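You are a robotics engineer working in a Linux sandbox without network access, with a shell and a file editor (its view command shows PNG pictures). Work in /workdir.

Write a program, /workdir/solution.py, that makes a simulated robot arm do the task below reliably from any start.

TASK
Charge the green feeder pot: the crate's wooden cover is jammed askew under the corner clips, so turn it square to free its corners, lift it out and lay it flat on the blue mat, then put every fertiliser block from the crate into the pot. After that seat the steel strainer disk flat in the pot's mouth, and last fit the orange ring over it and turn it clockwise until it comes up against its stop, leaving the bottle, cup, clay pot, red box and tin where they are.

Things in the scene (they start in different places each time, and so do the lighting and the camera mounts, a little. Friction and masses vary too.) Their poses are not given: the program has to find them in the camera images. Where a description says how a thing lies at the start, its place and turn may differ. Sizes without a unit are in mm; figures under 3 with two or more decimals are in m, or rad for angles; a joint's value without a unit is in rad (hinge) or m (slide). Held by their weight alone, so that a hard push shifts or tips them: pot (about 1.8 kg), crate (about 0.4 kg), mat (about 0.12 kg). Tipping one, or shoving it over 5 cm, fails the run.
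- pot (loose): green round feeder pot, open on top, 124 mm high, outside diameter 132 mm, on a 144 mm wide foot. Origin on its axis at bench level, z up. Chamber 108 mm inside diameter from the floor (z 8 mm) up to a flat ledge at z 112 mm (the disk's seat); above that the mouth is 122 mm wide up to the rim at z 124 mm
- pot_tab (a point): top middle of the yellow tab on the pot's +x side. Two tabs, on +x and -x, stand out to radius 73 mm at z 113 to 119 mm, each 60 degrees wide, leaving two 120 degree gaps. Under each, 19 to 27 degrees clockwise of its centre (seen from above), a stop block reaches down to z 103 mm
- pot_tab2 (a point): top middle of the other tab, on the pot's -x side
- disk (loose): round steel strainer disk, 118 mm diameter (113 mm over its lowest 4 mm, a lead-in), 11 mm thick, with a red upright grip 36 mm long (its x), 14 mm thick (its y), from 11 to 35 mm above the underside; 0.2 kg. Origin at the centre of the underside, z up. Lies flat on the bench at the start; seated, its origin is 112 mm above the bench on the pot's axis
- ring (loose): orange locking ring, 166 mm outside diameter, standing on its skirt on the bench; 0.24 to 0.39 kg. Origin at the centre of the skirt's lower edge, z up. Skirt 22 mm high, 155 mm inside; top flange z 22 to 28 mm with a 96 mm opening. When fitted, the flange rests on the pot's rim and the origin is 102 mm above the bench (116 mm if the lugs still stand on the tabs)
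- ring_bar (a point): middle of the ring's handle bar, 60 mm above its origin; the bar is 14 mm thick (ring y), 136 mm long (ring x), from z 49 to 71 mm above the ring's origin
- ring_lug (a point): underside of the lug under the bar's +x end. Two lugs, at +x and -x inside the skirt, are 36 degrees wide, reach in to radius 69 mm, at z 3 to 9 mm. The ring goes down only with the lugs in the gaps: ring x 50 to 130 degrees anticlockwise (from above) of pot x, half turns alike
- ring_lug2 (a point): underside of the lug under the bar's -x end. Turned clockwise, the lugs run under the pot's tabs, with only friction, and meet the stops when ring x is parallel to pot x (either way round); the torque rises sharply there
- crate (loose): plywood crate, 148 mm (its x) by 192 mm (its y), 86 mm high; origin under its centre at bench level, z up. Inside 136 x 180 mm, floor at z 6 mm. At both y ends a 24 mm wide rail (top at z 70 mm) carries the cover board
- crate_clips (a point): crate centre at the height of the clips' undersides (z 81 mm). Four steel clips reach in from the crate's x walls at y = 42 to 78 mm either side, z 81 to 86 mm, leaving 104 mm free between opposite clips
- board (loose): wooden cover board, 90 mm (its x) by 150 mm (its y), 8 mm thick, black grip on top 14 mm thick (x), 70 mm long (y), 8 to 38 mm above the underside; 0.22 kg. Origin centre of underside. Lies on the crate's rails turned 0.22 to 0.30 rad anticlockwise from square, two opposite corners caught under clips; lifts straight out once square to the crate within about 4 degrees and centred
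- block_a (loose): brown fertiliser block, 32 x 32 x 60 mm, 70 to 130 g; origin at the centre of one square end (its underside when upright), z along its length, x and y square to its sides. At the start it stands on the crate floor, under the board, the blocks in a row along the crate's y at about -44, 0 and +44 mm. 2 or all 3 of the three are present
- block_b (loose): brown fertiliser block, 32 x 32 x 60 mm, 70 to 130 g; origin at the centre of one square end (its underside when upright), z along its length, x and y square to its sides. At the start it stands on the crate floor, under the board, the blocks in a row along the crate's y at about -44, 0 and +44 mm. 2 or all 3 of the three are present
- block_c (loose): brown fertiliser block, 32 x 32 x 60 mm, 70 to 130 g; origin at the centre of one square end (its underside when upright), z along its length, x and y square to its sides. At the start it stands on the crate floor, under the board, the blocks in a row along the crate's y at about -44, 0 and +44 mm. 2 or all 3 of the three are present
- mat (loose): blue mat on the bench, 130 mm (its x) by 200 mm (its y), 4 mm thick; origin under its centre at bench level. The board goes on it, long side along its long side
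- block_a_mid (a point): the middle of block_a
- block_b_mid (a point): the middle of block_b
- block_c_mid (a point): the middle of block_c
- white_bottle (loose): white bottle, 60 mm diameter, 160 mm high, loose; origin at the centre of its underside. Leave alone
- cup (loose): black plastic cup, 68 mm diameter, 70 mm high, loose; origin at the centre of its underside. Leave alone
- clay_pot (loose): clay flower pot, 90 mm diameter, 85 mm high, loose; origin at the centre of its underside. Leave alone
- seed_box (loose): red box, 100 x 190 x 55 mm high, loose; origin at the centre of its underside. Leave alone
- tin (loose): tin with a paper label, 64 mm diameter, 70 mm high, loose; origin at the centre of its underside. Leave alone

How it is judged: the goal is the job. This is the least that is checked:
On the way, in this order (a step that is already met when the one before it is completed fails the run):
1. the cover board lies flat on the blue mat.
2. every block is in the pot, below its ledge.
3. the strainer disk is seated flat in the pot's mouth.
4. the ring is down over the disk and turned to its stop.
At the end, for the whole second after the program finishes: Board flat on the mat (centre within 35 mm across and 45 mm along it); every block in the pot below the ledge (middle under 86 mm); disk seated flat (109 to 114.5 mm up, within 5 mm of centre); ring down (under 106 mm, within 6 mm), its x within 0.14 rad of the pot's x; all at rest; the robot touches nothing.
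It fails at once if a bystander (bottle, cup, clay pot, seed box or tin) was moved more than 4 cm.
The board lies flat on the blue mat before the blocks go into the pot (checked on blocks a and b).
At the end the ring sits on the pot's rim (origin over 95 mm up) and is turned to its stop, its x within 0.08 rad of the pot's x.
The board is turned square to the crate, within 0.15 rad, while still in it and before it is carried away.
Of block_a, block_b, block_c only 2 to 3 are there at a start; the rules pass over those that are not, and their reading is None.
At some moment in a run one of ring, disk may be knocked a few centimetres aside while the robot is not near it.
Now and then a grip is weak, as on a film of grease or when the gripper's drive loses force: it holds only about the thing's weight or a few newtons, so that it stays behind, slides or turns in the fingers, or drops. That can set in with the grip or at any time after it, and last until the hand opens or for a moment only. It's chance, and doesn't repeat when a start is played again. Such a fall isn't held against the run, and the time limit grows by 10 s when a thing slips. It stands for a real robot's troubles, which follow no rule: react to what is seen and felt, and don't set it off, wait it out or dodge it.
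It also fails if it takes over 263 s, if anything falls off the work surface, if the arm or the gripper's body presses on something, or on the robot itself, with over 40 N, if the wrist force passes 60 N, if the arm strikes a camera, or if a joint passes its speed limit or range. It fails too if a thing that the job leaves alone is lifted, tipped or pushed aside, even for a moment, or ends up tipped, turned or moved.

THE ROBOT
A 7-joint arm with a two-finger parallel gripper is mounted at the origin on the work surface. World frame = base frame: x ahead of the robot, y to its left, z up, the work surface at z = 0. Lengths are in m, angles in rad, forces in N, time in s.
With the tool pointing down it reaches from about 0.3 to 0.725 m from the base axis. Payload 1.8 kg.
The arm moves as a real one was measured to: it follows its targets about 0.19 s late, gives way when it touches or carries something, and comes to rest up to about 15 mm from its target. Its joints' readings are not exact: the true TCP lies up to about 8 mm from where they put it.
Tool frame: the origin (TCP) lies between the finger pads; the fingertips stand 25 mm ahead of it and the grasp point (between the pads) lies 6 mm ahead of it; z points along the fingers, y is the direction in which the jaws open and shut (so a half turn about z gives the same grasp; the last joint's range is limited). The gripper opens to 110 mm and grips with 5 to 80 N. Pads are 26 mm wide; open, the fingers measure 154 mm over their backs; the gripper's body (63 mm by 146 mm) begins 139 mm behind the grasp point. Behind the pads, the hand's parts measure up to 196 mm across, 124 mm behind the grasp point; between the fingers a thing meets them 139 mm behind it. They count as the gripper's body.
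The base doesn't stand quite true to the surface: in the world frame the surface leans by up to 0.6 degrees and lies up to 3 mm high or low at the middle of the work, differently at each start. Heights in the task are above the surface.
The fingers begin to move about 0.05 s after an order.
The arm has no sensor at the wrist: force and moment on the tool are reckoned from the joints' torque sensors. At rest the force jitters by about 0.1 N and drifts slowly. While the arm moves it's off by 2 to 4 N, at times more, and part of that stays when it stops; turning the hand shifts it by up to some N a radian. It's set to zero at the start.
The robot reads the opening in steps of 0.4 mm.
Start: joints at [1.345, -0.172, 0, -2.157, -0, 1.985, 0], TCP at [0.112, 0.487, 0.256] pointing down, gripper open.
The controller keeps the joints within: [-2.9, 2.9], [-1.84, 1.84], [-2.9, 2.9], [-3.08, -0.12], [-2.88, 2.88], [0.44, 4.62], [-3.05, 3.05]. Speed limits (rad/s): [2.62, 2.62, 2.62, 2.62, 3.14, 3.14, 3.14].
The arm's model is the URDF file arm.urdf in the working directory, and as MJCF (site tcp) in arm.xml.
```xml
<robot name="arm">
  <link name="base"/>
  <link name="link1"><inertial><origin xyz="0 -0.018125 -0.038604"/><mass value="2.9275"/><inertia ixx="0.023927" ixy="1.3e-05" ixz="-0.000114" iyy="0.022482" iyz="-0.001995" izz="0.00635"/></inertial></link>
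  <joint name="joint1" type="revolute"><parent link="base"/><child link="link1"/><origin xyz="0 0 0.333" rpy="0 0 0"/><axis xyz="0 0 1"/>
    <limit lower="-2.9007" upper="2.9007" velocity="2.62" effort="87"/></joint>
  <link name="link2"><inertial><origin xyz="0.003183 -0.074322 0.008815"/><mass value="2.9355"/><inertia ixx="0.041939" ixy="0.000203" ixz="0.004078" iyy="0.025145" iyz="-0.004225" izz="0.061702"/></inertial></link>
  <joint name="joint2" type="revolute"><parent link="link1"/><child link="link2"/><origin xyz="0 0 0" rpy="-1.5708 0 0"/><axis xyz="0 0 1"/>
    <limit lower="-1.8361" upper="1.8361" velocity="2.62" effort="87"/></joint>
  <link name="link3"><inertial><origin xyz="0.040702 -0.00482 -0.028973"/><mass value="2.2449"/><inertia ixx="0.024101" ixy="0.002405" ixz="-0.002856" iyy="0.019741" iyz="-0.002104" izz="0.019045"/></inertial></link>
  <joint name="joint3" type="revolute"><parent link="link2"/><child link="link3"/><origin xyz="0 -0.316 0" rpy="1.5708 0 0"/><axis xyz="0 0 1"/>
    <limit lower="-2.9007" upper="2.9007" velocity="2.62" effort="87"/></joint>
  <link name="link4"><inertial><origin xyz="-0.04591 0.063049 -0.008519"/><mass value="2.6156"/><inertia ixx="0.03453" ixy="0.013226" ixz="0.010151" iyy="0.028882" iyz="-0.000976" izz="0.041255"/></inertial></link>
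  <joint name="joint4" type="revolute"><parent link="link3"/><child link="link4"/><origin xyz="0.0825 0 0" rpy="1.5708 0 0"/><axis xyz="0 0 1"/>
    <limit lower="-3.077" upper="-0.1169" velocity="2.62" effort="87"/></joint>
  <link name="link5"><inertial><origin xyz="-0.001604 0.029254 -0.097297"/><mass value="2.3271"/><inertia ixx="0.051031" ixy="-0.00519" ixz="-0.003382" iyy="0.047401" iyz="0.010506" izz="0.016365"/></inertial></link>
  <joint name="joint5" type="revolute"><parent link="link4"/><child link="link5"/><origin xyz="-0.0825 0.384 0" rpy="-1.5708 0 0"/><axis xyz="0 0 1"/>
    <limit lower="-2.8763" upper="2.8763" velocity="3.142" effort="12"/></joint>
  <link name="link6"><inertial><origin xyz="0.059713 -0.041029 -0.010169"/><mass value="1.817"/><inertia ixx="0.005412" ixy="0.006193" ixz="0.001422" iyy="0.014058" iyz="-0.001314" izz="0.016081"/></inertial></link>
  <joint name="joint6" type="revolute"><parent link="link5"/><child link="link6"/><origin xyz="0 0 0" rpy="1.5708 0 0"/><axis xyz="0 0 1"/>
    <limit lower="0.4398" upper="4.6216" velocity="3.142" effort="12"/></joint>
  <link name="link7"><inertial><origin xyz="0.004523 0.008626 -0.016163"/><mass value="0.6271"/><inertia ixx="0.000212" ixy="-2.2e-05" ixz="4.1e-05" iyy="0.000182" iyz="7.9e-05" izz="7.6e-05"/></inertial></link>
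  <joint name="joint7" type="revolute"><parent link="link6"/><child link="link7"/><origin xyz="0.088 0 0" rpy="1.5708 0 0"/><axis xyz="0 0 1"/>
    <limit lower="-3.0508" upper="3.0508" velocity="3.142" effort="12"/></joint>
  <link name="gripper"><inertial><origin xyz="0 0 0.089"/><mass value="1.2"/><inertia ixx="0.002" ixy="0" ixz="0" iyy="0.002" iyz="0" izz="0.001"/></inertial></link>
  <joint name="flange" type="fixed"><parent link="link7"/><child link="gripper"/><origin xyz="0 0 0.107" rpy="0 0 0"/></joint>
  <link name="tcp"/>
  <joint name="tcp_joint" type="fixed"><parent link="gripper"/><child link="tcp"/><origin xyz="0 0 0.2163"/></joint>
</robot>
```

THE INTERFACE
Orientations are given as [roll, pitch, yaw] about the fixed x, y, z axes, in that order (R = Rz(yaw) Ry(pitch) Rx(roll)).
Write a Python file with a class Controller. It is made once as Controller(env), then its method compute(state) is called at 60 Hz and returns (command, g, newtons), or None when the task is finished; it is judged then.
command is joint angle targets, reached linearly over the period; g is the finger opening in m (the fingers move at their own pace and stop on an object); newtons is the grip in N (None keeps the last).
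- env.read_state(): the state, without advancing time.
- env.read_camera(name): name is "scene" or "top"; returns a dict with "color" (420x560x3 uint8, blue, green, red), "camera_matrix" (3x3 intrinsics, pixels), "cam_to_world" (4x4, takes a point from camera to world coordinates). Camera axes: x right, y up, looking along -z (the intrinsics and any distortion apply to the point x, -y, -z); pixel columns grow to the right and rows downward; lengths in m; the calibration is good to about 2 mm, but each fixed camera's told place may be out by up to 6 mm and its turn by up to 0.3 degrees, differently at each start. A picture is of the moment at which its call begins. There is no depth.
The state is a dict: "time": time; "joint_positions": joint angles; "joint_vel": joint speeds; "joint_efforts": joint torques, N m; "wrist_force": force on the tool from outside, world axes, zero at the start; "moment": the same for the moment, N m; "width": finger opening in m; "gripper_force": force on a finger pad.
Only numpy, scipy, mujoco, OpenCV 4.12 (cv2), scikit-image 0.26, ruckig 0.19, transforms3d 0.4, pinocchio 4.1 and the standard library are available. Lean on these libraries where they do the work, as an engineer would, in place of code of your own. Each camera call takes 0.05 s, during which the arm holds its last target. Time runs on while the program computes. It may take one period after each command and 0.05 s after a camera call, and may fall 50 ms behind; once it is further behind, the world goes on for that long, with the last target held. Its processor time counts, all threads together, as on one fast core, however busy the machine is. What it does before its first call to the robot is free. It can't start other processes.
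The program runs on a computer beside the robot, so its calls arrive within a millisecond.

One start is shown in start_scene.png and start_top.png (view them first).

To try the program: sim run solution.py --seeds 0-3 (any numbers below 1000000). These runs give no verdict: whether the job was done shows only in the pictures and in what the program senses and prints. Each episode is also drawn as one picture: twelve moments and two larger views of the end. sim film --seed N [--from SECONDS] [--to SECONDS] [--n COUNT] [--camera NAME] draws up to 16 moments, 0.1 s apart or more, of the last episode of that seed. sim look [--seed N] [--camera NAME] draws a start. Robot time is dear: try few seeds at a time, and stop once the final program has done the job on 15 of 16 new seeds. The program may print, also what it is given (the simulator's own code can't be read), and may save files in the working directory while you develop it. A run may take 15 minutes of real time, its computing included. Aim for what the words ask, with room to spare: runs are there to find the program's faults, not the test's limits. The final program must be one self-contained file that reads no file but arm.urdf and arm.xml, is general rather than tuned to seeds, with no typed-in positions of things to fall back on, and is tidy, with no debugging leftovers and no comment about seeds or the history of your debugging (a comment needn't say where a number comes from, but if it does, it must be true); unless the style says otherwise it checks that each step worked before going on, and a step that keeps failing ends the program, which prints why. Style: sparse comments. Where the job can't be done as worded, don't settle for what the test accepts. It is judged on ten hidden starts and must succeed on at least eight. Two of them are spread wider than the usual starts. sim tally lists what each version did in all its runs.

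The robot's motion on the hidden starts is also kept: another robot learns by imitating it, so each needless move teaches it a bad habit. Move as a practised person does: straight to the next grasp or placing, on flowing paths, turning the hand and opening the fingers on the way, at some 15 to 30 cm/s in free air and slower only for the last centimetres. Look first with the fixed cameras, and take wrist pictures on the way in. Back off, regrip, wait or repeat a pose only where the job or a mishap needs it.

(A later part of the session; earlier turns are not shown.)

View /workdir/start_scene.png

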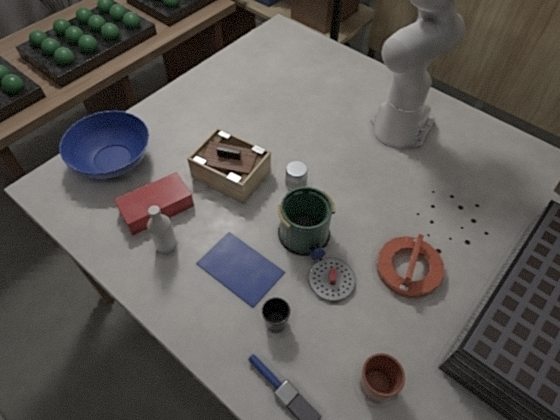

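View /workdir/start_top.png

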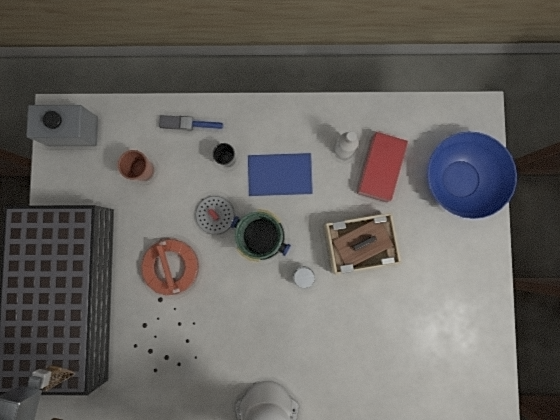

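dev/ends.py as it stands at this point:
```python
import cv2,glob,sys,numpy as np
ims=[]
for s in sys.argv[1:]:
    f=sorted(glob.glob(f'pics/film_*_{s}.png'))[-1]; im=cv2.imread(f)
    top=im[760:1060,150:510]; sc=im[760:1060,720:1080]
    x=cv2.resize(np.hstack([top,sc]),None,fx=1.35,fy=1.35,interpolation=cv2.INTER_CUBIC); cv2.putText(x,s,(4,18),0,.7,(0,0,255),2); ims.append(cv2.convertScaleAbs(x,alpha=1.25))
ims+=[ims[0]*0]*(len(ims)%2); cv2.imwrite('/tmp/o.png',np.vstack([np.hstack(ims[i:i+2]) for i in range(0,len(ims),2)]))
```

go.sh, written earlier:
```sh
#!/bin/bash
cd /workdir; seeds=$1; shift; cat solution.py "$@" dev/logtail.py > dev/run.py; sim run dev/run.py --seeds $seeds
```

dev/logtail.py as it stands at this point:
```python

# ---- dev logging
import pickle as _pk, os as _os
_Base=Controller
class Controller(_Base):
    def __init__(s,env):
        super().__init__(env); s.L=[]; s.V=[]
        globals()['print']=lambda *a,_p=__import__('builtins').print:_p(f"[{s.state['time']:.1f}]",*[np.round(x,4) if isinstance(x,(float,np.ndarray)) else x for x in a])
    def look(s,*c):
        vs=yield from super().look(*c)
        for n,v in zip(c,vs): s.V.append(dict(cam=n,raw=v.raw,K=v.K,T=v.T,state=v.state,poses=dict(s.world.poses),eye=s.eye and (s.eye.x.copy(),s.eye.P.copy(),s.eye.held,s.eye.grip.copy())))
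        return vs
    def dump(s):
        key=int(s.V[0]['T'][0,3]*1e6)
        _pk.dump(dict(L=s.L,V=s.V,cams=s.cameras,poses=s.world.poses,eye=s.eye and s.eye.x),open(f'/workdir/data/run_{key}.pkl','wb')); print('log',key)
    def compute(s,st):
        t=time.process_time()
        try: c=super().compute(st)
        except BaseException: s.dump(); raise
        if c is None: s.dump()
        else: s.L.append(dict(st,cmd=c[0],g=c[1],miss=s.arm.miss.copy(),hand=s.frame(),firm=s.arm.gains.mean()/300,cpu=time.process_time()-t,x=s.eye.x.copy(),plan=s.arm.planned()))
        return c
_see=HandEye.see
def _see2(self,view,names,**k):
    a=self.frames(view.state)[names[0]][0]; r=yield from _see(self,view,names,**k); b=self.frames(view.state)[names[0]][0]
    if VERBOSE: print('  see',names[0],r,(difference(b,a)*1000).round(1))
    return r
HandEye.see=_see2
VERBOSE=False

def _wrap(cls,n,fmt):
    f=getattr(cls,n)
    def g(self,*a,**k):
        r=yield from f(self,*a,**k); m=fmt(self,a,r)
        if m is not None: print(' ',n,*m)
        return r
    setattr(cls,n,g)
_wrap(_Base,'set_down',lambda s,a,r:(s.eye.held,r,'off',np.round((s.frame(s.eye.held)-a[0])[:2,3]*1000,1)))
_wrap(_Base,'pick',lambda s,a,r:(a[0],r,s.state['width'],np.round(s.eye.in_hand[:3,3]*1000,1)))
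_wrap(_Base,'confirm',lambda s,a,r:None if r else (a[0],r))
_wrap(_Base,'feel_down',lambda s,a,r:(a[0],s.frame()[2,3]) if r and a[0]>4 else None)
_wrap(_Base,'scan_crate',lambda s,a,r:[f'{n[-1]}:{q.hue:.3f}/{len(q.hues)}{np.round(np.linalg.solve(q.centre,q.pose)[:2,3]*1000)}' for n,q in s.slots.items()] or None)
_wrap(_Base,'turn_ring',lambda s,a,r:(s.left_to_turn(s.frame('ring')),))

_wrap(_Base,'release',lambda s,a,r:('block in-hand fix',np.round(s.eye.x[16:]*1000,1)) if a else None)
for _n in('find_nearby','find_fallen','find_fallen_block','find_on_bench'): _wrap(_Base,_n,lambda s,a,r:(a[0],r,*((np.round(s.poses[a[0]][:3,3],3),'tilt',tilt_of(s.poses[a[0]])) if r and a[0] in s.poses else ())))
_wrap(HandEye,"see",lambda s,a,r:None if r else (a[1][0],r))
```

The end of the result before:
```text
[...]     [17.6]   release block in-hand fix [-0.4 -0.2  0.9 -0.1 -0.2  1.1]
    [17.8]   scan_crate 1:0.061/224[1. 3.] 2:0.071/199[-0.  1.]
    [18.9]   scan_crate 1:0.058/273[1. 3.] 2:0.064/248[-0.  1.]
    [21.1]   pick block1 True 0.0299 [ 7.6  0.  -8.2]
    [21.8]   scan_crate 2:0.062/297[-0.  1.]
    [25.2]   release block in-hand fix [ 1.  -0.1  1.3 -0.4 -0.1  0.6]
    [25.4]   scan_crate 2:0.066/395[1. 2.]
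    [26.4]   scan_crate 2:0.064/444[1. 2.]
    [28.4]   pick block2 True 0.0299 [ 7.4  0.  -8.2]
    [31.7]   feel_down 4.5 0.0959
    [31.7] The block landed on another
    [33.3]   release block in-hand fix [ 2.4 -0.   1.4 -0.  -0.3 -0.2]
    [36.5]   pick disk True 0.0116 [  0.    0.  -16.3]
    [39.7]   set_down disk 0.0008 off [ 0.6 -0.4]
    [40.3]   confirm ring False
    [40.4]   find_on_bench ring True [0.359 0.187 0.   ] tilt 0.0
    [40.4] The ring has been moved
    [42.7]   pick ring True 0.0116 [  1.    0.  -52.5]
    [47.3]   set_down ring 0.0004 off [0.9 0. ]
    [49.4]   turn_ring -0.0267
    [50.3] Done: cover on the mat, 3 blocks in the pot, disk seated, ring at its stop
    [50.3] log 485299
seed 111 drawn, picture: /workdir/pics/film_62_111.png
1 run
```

```bash
cd /workdir && awk 'length>120{print FILENAME": "FNR": "length}' solution.py; for n in $(grep -oP "(def |^)\K\w+(?=\(| =)" solution.py|sort -u); do c=$(grep -cE "\b$n\b" solution.py); [ $c -lt 2 ] && echo once $n; done; grep -n "#\|print(" solution.py | grep -v "# ---"; md5sum solution.py; sim run solution.py --seeds 200-203
```

```text
once compute
332:        return min([enough] + [gap for gap in gaps if gap != 0])  # MuJoCo gives exactly 0 for some separate boxes
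348:# Colour channel and level, then the patch's height, inner and outer radius, and a plain annulus that sets it off.
637:            self.scores += self.PRIOR / 2  # like pictures err alike, so they must not outweigh the prior
1019:            print('Stopped:', failure)
1031:        print('Done: cover on the mat,', len(self.filled), 'blocks in the pot, disk seated, ring at its stop')
1039:                print('Trying again:', mishap)
1345:            print(f'The {name} caught {high / MM:.0f} mm above its seat')
1500:        print('The block has fallen into the pot')
1669:                print('The block landed on another')
1705:                print(f'The {name} has been moved')
213b79800f6eae6e818a6a0f7794309c  solution.py
seed 200: ran (43.08 s, 0.31 s of it while the program computed)
  peaks (forces smoothed over 0.04 s; joint_speed as a share of its limit): {'wrist_N': 6.99, 'joint_speed': 0.44}
  printed:
    Done: cover on the mat, 2 blocks in the pot, disk seated, ring at its stop
seed 201: ran (49.53 s, 0.25 s of it while the program computed)
  peaks (forces smoothed over 0.04 s; joint_speed as a share of its limit): {'wrist_N': 6.12, 'joint_speed': 0.63}
  printed:
    The disk has been moved
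    Done: cover on the mat, 3 blocks in the pot, disk seated, ring at its stop
seed 202: ran (45.28 s, 0.43 s of it while the program computed)
  peaks (forces smoothed over 0.04 s; joint_speed as a share of its limit): {'wrist_N': 6.14, 'joint_speed': 0.63}
  printed:
    Trying again: the grip on the block has gone weak
    The ring has been moved
    Done: cover on the mat, 2 blocks in the pot, disk seated, ring at its stop
seed 203: ran (52.12 s, 0.47 s of it while the program computed)
  peaks (forces smoothed over 0.04 s; joint_speed as a share of its limit): {'wrist_N': 5.83, 'joint_speed': 0.63}
  printed:
    Trying again: the grip on the block has gone weak
    The disk has been moved
    Trying again: the grip on the disk has gone weak
    Done: cover on the mat, 3 blocks in the pot, disk seated, ring at its stop
seed 200 drawn, picture: /workdir/pics/film_66_200.png
seed 201 drawn, picture: /workdir/pics/film_66_201.png
seed 202 drawn, picture: /workdir/pics/film_66_202.png
seed 203 drawn, picture: /workdir/pics/film_66_203.png
4 run
```

```bash
cd /workdir && sim run solution.py --seeds 204-207; python dev/ends.py 200 201 202 203 204 205 206 207
```

View /tmp/o.png

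```text
seed 204: ran (47.73 s, 0.22 s of it while the program computed)
  peaks (forces smoothed over 0.04 s; joint_speed as a share of its limit): {'wrist_N': 5.53, 'joint_speed': 0.59}
  printed:
    Trying again: the grip on the board has gone weak
    Trying again: the grip on the board has gone weak
    Trying again: the grip on the board has gone weak
    The disk has been moved
    The ring has been moved
    Done: cover on the mat, 2 blocks in the pot, disk seated, ring at its stop
seed 205: ran (52.63 s, 0.36 s of it while the program computed)
  peaks (forces smoothed over 0.04 s; joint_speed as a share of its limit): {'wrist_N': 5.75, 'joint_speed': 0.6}
  printed:
    Trying again: the grip on the board has gone weak
    Trying again: the grip on the block has gone weak
    Trying again: the grip on the block has gone weak
    The ring has been moved
    Done: cover on the mat, 3 blocks in the pot, disk seated, ring at its stop
seed 206: ran (42.21 s, 0.47 s of it while the program computed)
  peaks (forces smoothed over 0.04 s; joint_speed as a share of its limit): {'wrist_N': 6.85, 'joint_speed': 0.49}
  printed:
    Done: cover on the mat, 2 blocks in the pot, disk seated, ring at its stop
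seed 207: ran (42.08 s, 0.47 s of it while the program computed)
  peaks (forces smoothed over 0.04 s; joint_speed as a share of its limit): {'wrist_N': 6.32, 'joint_speed': 0.43}
  printed:
    Done: cover on the mat, 2 blocks in the pot, disk seated, ring at its stop
seed 204 drawn, picture: /workdir/pics/film_70_204.png
seed 205 drawn, picture: /workdir/pics/film_70_205.png
seed 206 drawn, picture: /workdir/pics/film_70_206.png
seed 207 drawn, picture: /workdir/pics/film_70_207.png
4 run
```

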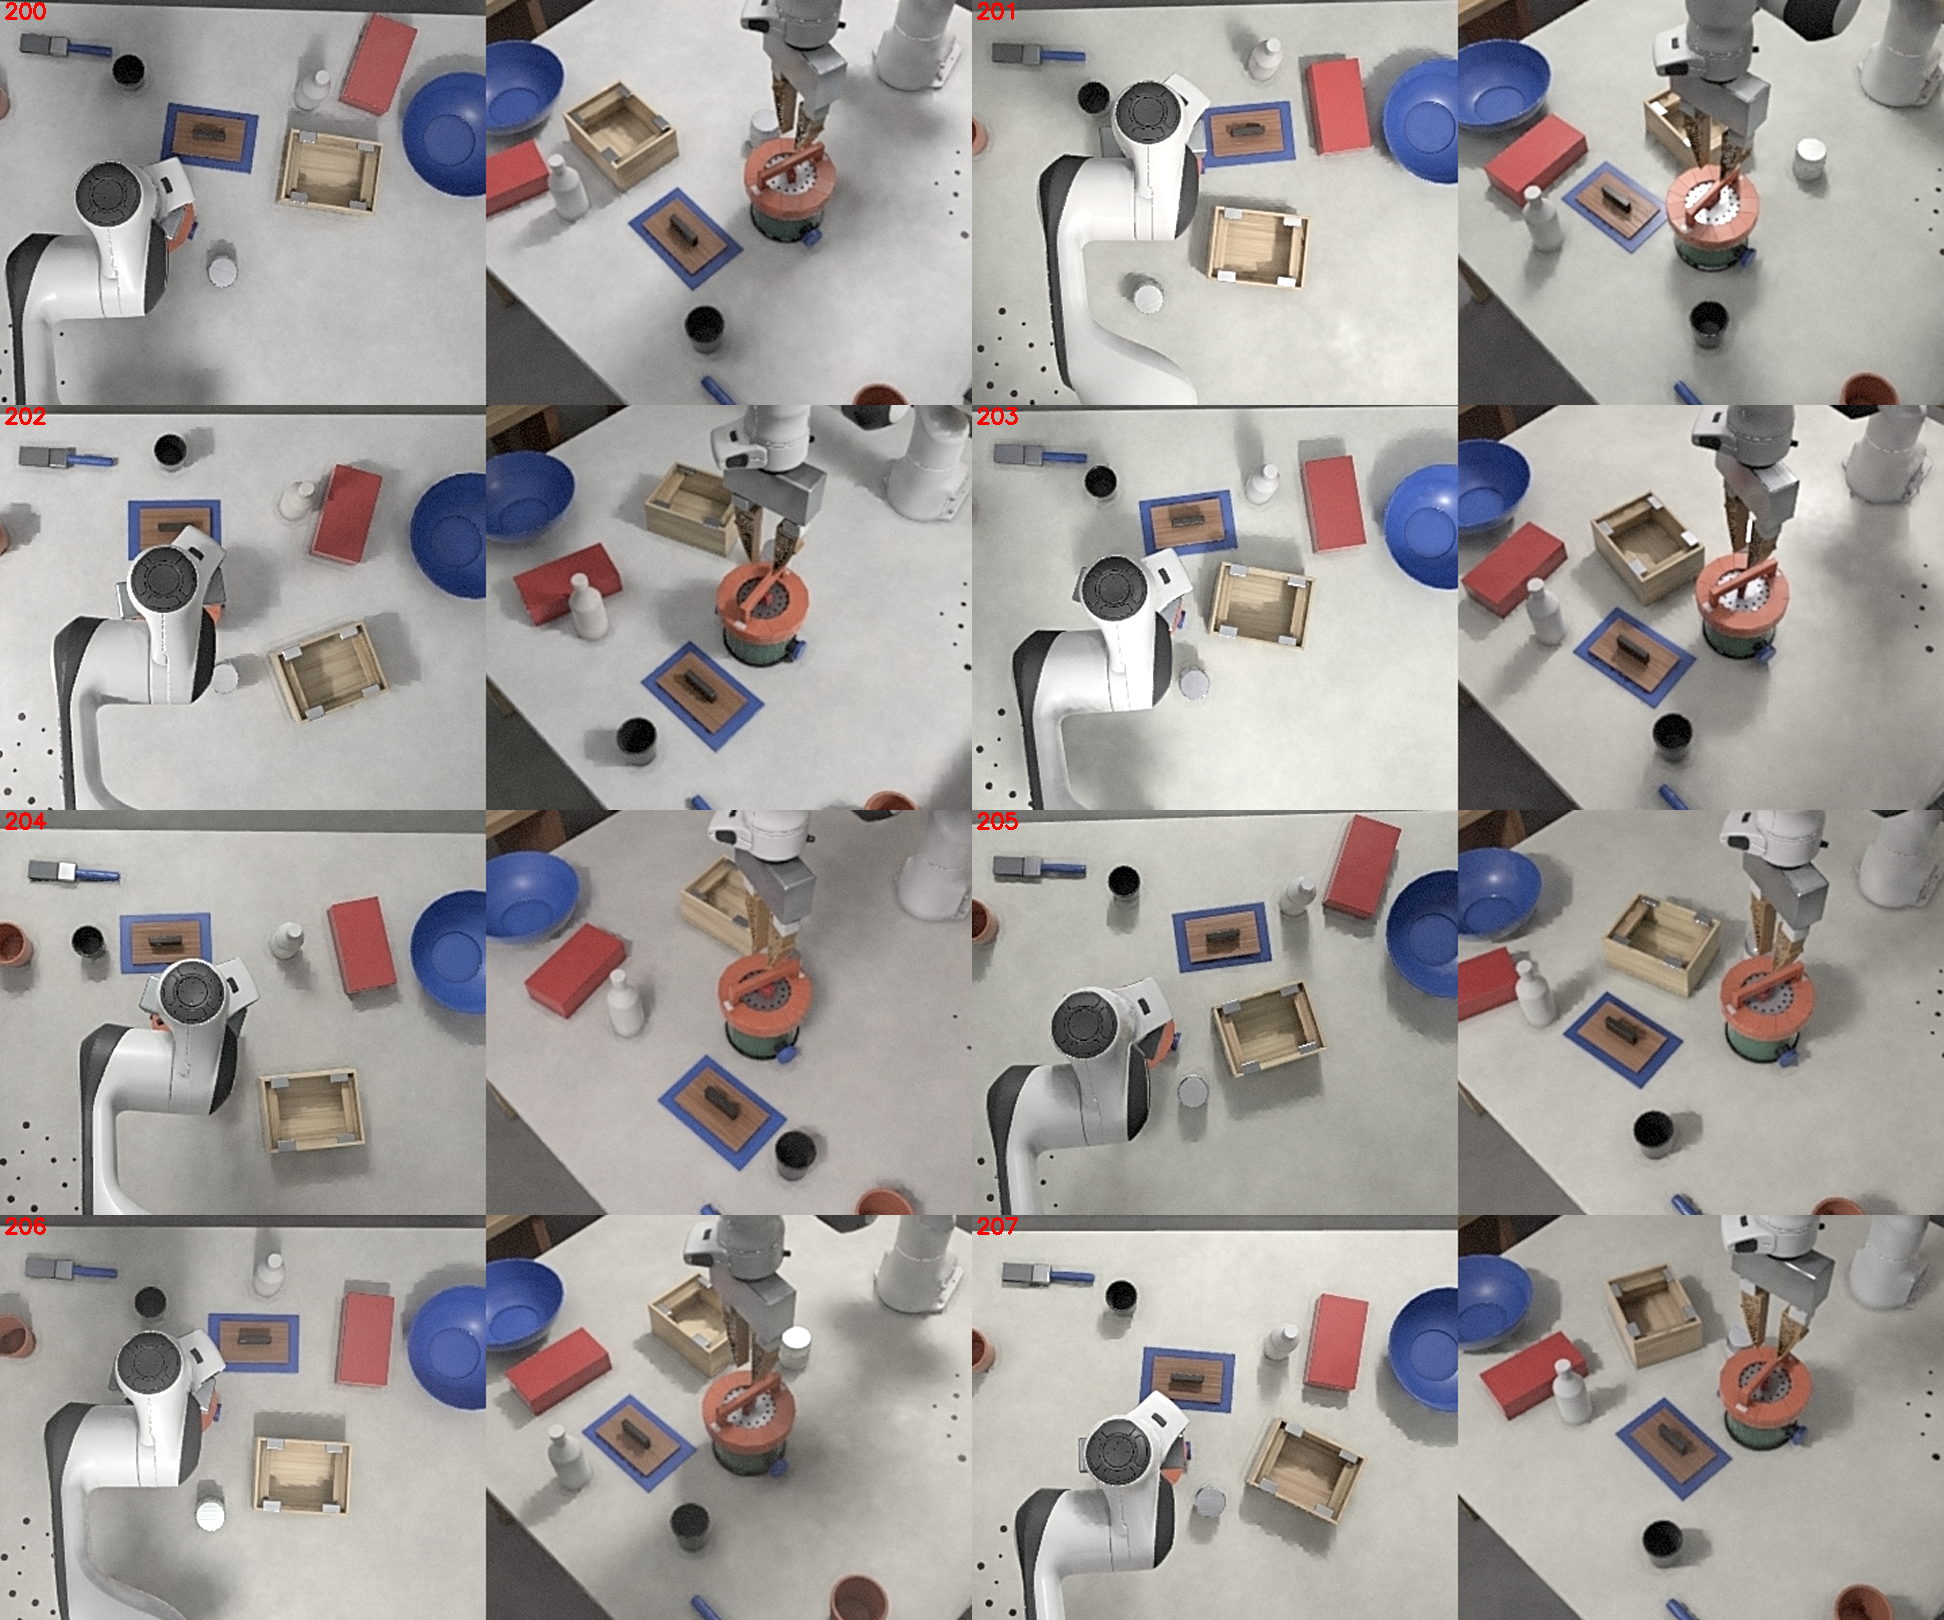

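```bash
cd /workdir && sim run solution.py --seeds 208-211
```

```text
seed 208: ran (54.9 s, 0.55 s of it while the program computed)
  peaks (forces smoothed over 0.04 s; joint_speed as a share of its limit): {'wrist_N': 5.88, 'joint_speed': 0.6}
  printed:
    Trying again: the grip on the board has gone weak
    Trying again: the grip on the block has gone weak
    The ring has been moved
    Done: cover on the mat, 3 blocks in the pot, disk seated, ring at its stop
seed 209: ran (54.41 s, 0.29 s of it while the program computed)
  peaks (forces smoothed over 0.04 s; joint_speed as a share of its limit): {'wrist_N': 6.36, 'joint_speed': 0.63}
  printed:
    Done: cover on the mat, 3 blocks in the pot, disk seated, ring at its stop
seed 210: ran (52.2 s, 0.52 s of it while the program computed)
  peaks (forces smoothed over 0.04 s; joint_speed as a share of its limit): {'wrist_N': 7.34, 'joint_speed': 0.61}
  printed:
    Trying again: the ring is not where it was
    Done: cover on the mat, 3 blocks in the pot, disk seated, ring at its stop
seed 211: ran (63.1 s, 0.38 s of it while the program computed)
  peaks (forces smoothed over 0.04 s; joint_speed as a share of its limit): {'wrist_N': 5.8, 'joint_speed': 0.44}
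  printed:
    The disk has been moved
    The disk caught 8 mm above its seat
    The disk caught 6 mm above its seat
    Trying again: the disk is not seated
    Trying again: the grip on the disk has gone weak
    The disk caught 35 mm above its seat
    Done: cover on the mat, 3 blocks in the pot, disk seated, ring at its stop
seed 208 drawn, picture: /workdir/pics/film_74_208.png
seed 209 drawn, picture: /workdir/pics/film_74_209.png
seed 210 drawn, picture: /workdir/pics/film_74_210.png
seed 211 drawn, picture: /workdir/pics/film_74_211.png
4 run
```

```bash
cd /workdir && cat > dev/zf.py <<'E'
import cv2,numpy as np,subprocess,sys
seed,cam,cx,cy,S=sys.argv[1],sys.argv[2],*map(float,sys.argv[3:6]); ims=[]
for t in sys.argv[6:]:
    f=subprocess.run(f'sim film --seed {seed} --from {t} --to {t} --n 1 --camera {cam}',shell=True,capture_output=True,text=True).stdout.split()[-1]
    im=cv2.imread(f)[:,:600]; x=cv2.resize(cv2.getRectSubPix(im,(int(S),int(S)),(cx*600,cy*450)),(380,380),interpolation=cv2.INTER_CUBIC); x=np.uint8(255*(x/255)**.75); cv2.putText(x,t,(4,16),0,.6,(0,0,255),2); ims.append(x)
ims+=[ims[0]*0]*(-len(ims)%5); cv2.imwrite('/tmp/o.png',np.vstack([np.hstack(ims[i:i+5]) for i in range(0,len(ims),5)]))
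E
echo
```

View /workdir/pics/film_74_211.png

View /workdir/pics/film_74_210.png

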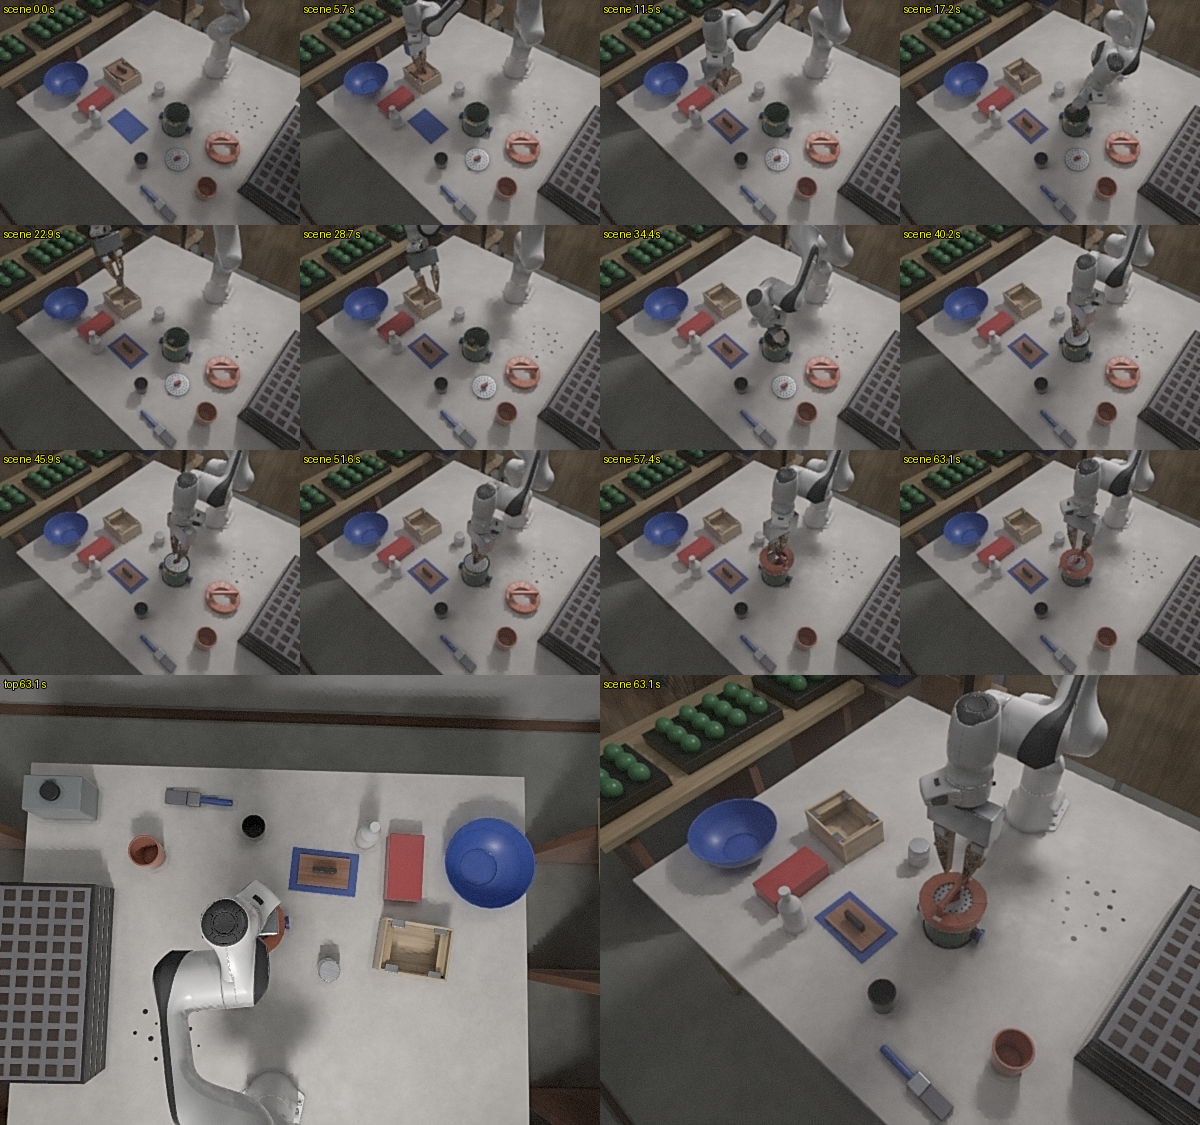

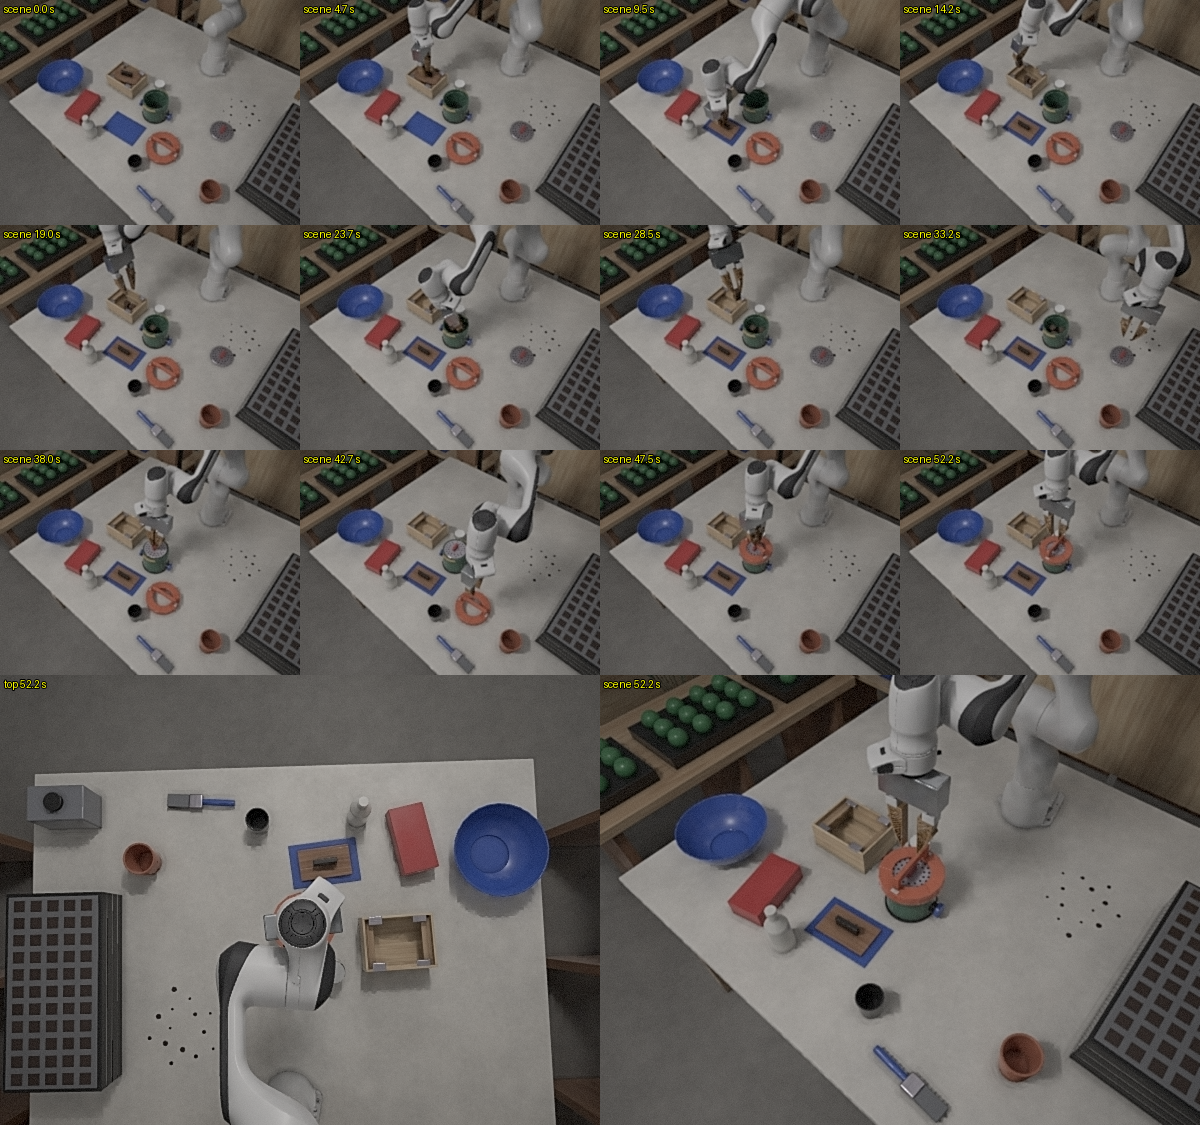

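```bash
cd /workdir && python dev/zf.py 211 scene .59 .5 110 40.5 41.2 42.2 43 44 44.8 45.5 46.5 47.5 48.3 49 49.7 50.3 51.3 53; cp /tmp/o.png /tmp/o2.png; sed -i 's/^VERBOSE=False/VERBOSE=True/' dev/logtail.py; dev/go.sh 211 | grep -v scan_crate; sed -i 's/^VERBOSE=True/VERBOSE=False/' dev/logtail.py
```

View /tmp/o2.png

```text
seed 211: ran (62.03 s, 0.7 s of it while the program computed)
  peaks (forces smoothed over 0.04 s; joint_speed as a share of its limit): {'wrist_N': 6.88, 'joint_speed': 0.44}
  printed:
    [2.2]   see finger0 True [-4.6  0.6  0.4 -1.5  1.6  5.7]
    [2.9]   see finger0 True [-0.6  0.1 -1.4 -0.5 -0.5  2.9]
    [3.8]   see finger0 True [-0.4 -0.3 -1.  -0.1 -0.2  1.2]
    [4.5]   see finger0 True [ 0.6 -0.1  0.5 -0.4  0.1  0.8]
    [5.5]   pick board True 0.0116 [  0.6  -0.  -15.3]
    [6.2]   see finger0 True [-0.  -0.3  0.7 -0.6  0.5 -0.2]
    [6.3]   see board True [-0.3 -0.3  0.1  1.4  0.5  0.1]
    [8.1]   see finger0 True [ 0.2 -0.3 -0.1  0.1 -0.1 -0.1]
    [8.1]   see board True [-0.1 -0.1  0.1 -0.5  0.4 -1.1]
    [9.4]   see finger0 True [-0.1 -0.3 -0.1 -0.2  0.3  0.2]
    [9.4]   see board True [ 0.  -0.  -0.2  0.6  0.2  0. ]
    [10.1]   set_down board 0.0 off [ 0.8 -0.1]
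    [11.2]   see finger0 True [ 0.4  0.2 -0.2  0.   0.4 -0. ]
    [12.0]   see finger0 True [-0.2 -0.1 -0.2 -0.1  0.4  0.2]
    [12.8]   see finger0 True [ 0.1 -0.1  0.5 -0.3  0.3 -0.1]
    [13.9]   pick block0 True 0.0299 [ 7.   0.  -7.5]
    [16.1]   see finger0 True [ 0.1 -0.2  0.3 -0.1 -0.1  0.2]
    [16.2]   see block0 False [-0.  0. -0.  0.  0.  0.]
    [16.2]   see block0 False
    [16.2]   see block0 False [-0.  0. -0.  0.  0.  0.]
    [16.2]   see block0 False
    [18.5]   release block in-hand fix [-0.   0.  -0.1  0.  -0.   0. ]
    [19.3]   see finger0 True [ 0.   0.5 -0.   0.1 -0.1  0.3]
    [20.1]   see finger0 True [-0.2  0.3 -0.4 -0.1 -0.1  0. ]
    [21.0]   see finger0 True [ 1.1 -0.5  1.   0.1 -1.1  0.1]
    [22.1]   pick block1 True 0.0299 [-7.2  0.  -8. ]
    [24.4]   see finger0 True [-0.  -0.6 -0.   0.3 -0.2 -0.6]
    [24.4]   see block1 True [-1.1 -1.6  0.   0.1  0.8 -0.8]
    [26.8]   release block in-hand fix [-1.3 -0.1  0.9  0.3  0.5 -0.8]
    [27.7]   see finger0 True [ 0.3  0.3 -0.2 -0.1 -0.2  0.1]
    [28.5]   see finger0 True [-0.2  0.4 -0.2  0.  -0.1 -0.2]
    [29.3]   see finger0 True [ 0.4 -0.3  0.8 -0.  -0.2  0.1]
    [30.4]   pick block2 True 0.0295 [-7.   0.  -8.2]
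    [32.4]   see finger0 True [ 0.3 -0.3 -0.4  0.  -0.4  0.4]
    [32.4]   see block2 True [-0.6  0.1  0.3 -0.1  0.1  0.9]
    [34.8]   release block in-hand fix [ 0.9  0.1  0.4  0.4 -0.2  0.8]
    [34.8]   confirm disk False
    [35.0]   find_on_bench disk True [ 0.628  0.215 -0.   ] tilt 0.0
    [35.0] The disk has been moved
    [35.7]   see finger0 True [-0.3  0.3  0.1  0.1  0.1 -0. ]
    [36.7]   see finger0 True [0.2 0.1 0.1 0.1 0.1 0.4]
    [37.8]   pick disk True 0.0108 [  0.3   0.  -16.6]
    [39.1]   see finger0 True [ 0.2  0.3  0.2  0.1 -0.   0.2]
    [39.1]   see disk True [ 0.   0.6 -0.2  0.3 -0.1  1.3]
    [39.8]   see finger0 True [-0.  -0.  -0.   0.1  0.   0.2]
    [39.8]   see disk True [-0.2 -0.2  0.4 -0.3  0.2  0.3]
    [41.0]   set_down disk 0.007 off [ 0.8 -0.3]
    [41.0]   see finger0 True [ 0.2  0.1 -0.1  0.1 -0.   0.2]
    [41.1]   see disk True [-0.1 -0.5  0.4 -0.5  0.  -1.3]
    [41.1] The disk caught 7 mm above its seat
    [41.7]   see finger0 True [ 0.1  0.  -0.   0.1 -0.1  0.1]
    [41.7]   see disk True [-0.1 -0.1  0.1 -0.2  0.  -0.1]
    [42.5]   set_down disk 0.0075 off [ 0.8 -0.4]
    [42.6]   see finger0 True [ 0.1  0.1 -0.1  0.1 -0.   0.1]
    [42.6]   see disk True [-0.  -0.2  0.1 -0.4 -0.1 -0.8]
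    [42.6] The disk caught 7 mm above its seat
    [43.2]   see finger0 True [ 0.1  0.1 -0.   0.1 -0.   0.1]
    [43.2]   see disk True [-0.1 -0.   0.  -0.1 -0.  -0. ]
    [44.1]   set_down disk 0.0073 off [-0.  -0.2]
    [44.1]   see finger0 True [ 0.1  0.  -0.   0.1 -0.   0. ]
    [44.2]   see disk True [ 0.  -0.1  0.  -0.3 -0.2 -0.6]
    [44.7] Trying again: the disk is not seated
    [45.8]   see finger0 True [ 0.   0.2 -0.1  0.1  0.   0.1]
    [45.9]   find_nearby disk True [0.488 0.053 0.112] tilt 0.0
    [46.1]   see finger0 True [ 0.   0.1 -0.   0.1  0.   0.1]
    [46.2]   see finger0 True [ 0.   0.1 -0.   0.1  0.   0.1]
    [47.1]   pick disk True 0.0108 [  0.2   0.  -17.7]
    [47.5]   see finger0 True [ 0.1  0.  -0.1  0.  -0.   0.1]
    [47.5]   see disk True [-0.3 -1.3  0.2 -0.2 -0.1 -0.5]
    [47.8]   see finger0 True [ 0.1  0.1 -0.   0.  -0.1  0. ]
    [47.8]   see disk True [-0.2 -0.6  0.3 -0.1 -0.1  0.4]
    [48.0]   set_down disk 0.0328 off [-3.8 -3.9]
    [48.1]   see finger0 True [ 0.   0.1 -0.   0.1  0.  -0.1]
    [48.1]   see disk True [-0.  -0.3  0.1 -0.1  0.1  0.5]
    [48.1] The disk caught 33 mm above its seat
    [48.6]   see finger0 True [ 0.1  0.1 -0.1  0.1  0.   0.1]
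    [48.6]   see disk True [ 0.1 -0.2  0.  -0.1 -0.1 -0. ]
    [50.6]   set_down disk -0.0019 off [0.7 0.4]
    [51.8]   see finger0 True [ 0.1 -0.3  0.   0.   0.   0.3]
    [52.6]   see finger0 True [-0.1 -0.1 -0.1 -0.  -0.   0.3]
    [53.7]   pick ring True 0.0105 [ -0.8  -0.  -52.3]
    [55.2]   see finger0 False [-0.1  0.2 -0.   0.   0.   0. ]
    [55.2]   see finger0 False
    [55.2]   see ring True [-0.7  0.8  0.1 -0.2  0.3  1. ]
    [55.9]   see finger0 True [-0.   0.1 -0.3 -0.   0.   0.2]
    [55.9]   see ring True [-0.1  0.1 -0.2  0.5 -0.5  0. ]
    [57.6]   set_down ring 0.0 off [0.9 0.1]
    [59.7]   turn_ring -0.0134
    [60.6] Done: cover on the mat, 3 blocks in the pot, disk seated, ring at its stop
    [60.6] log 485198
seed 211 drawn, picture: /workdir/pics/film_75_211.png
1 run
```

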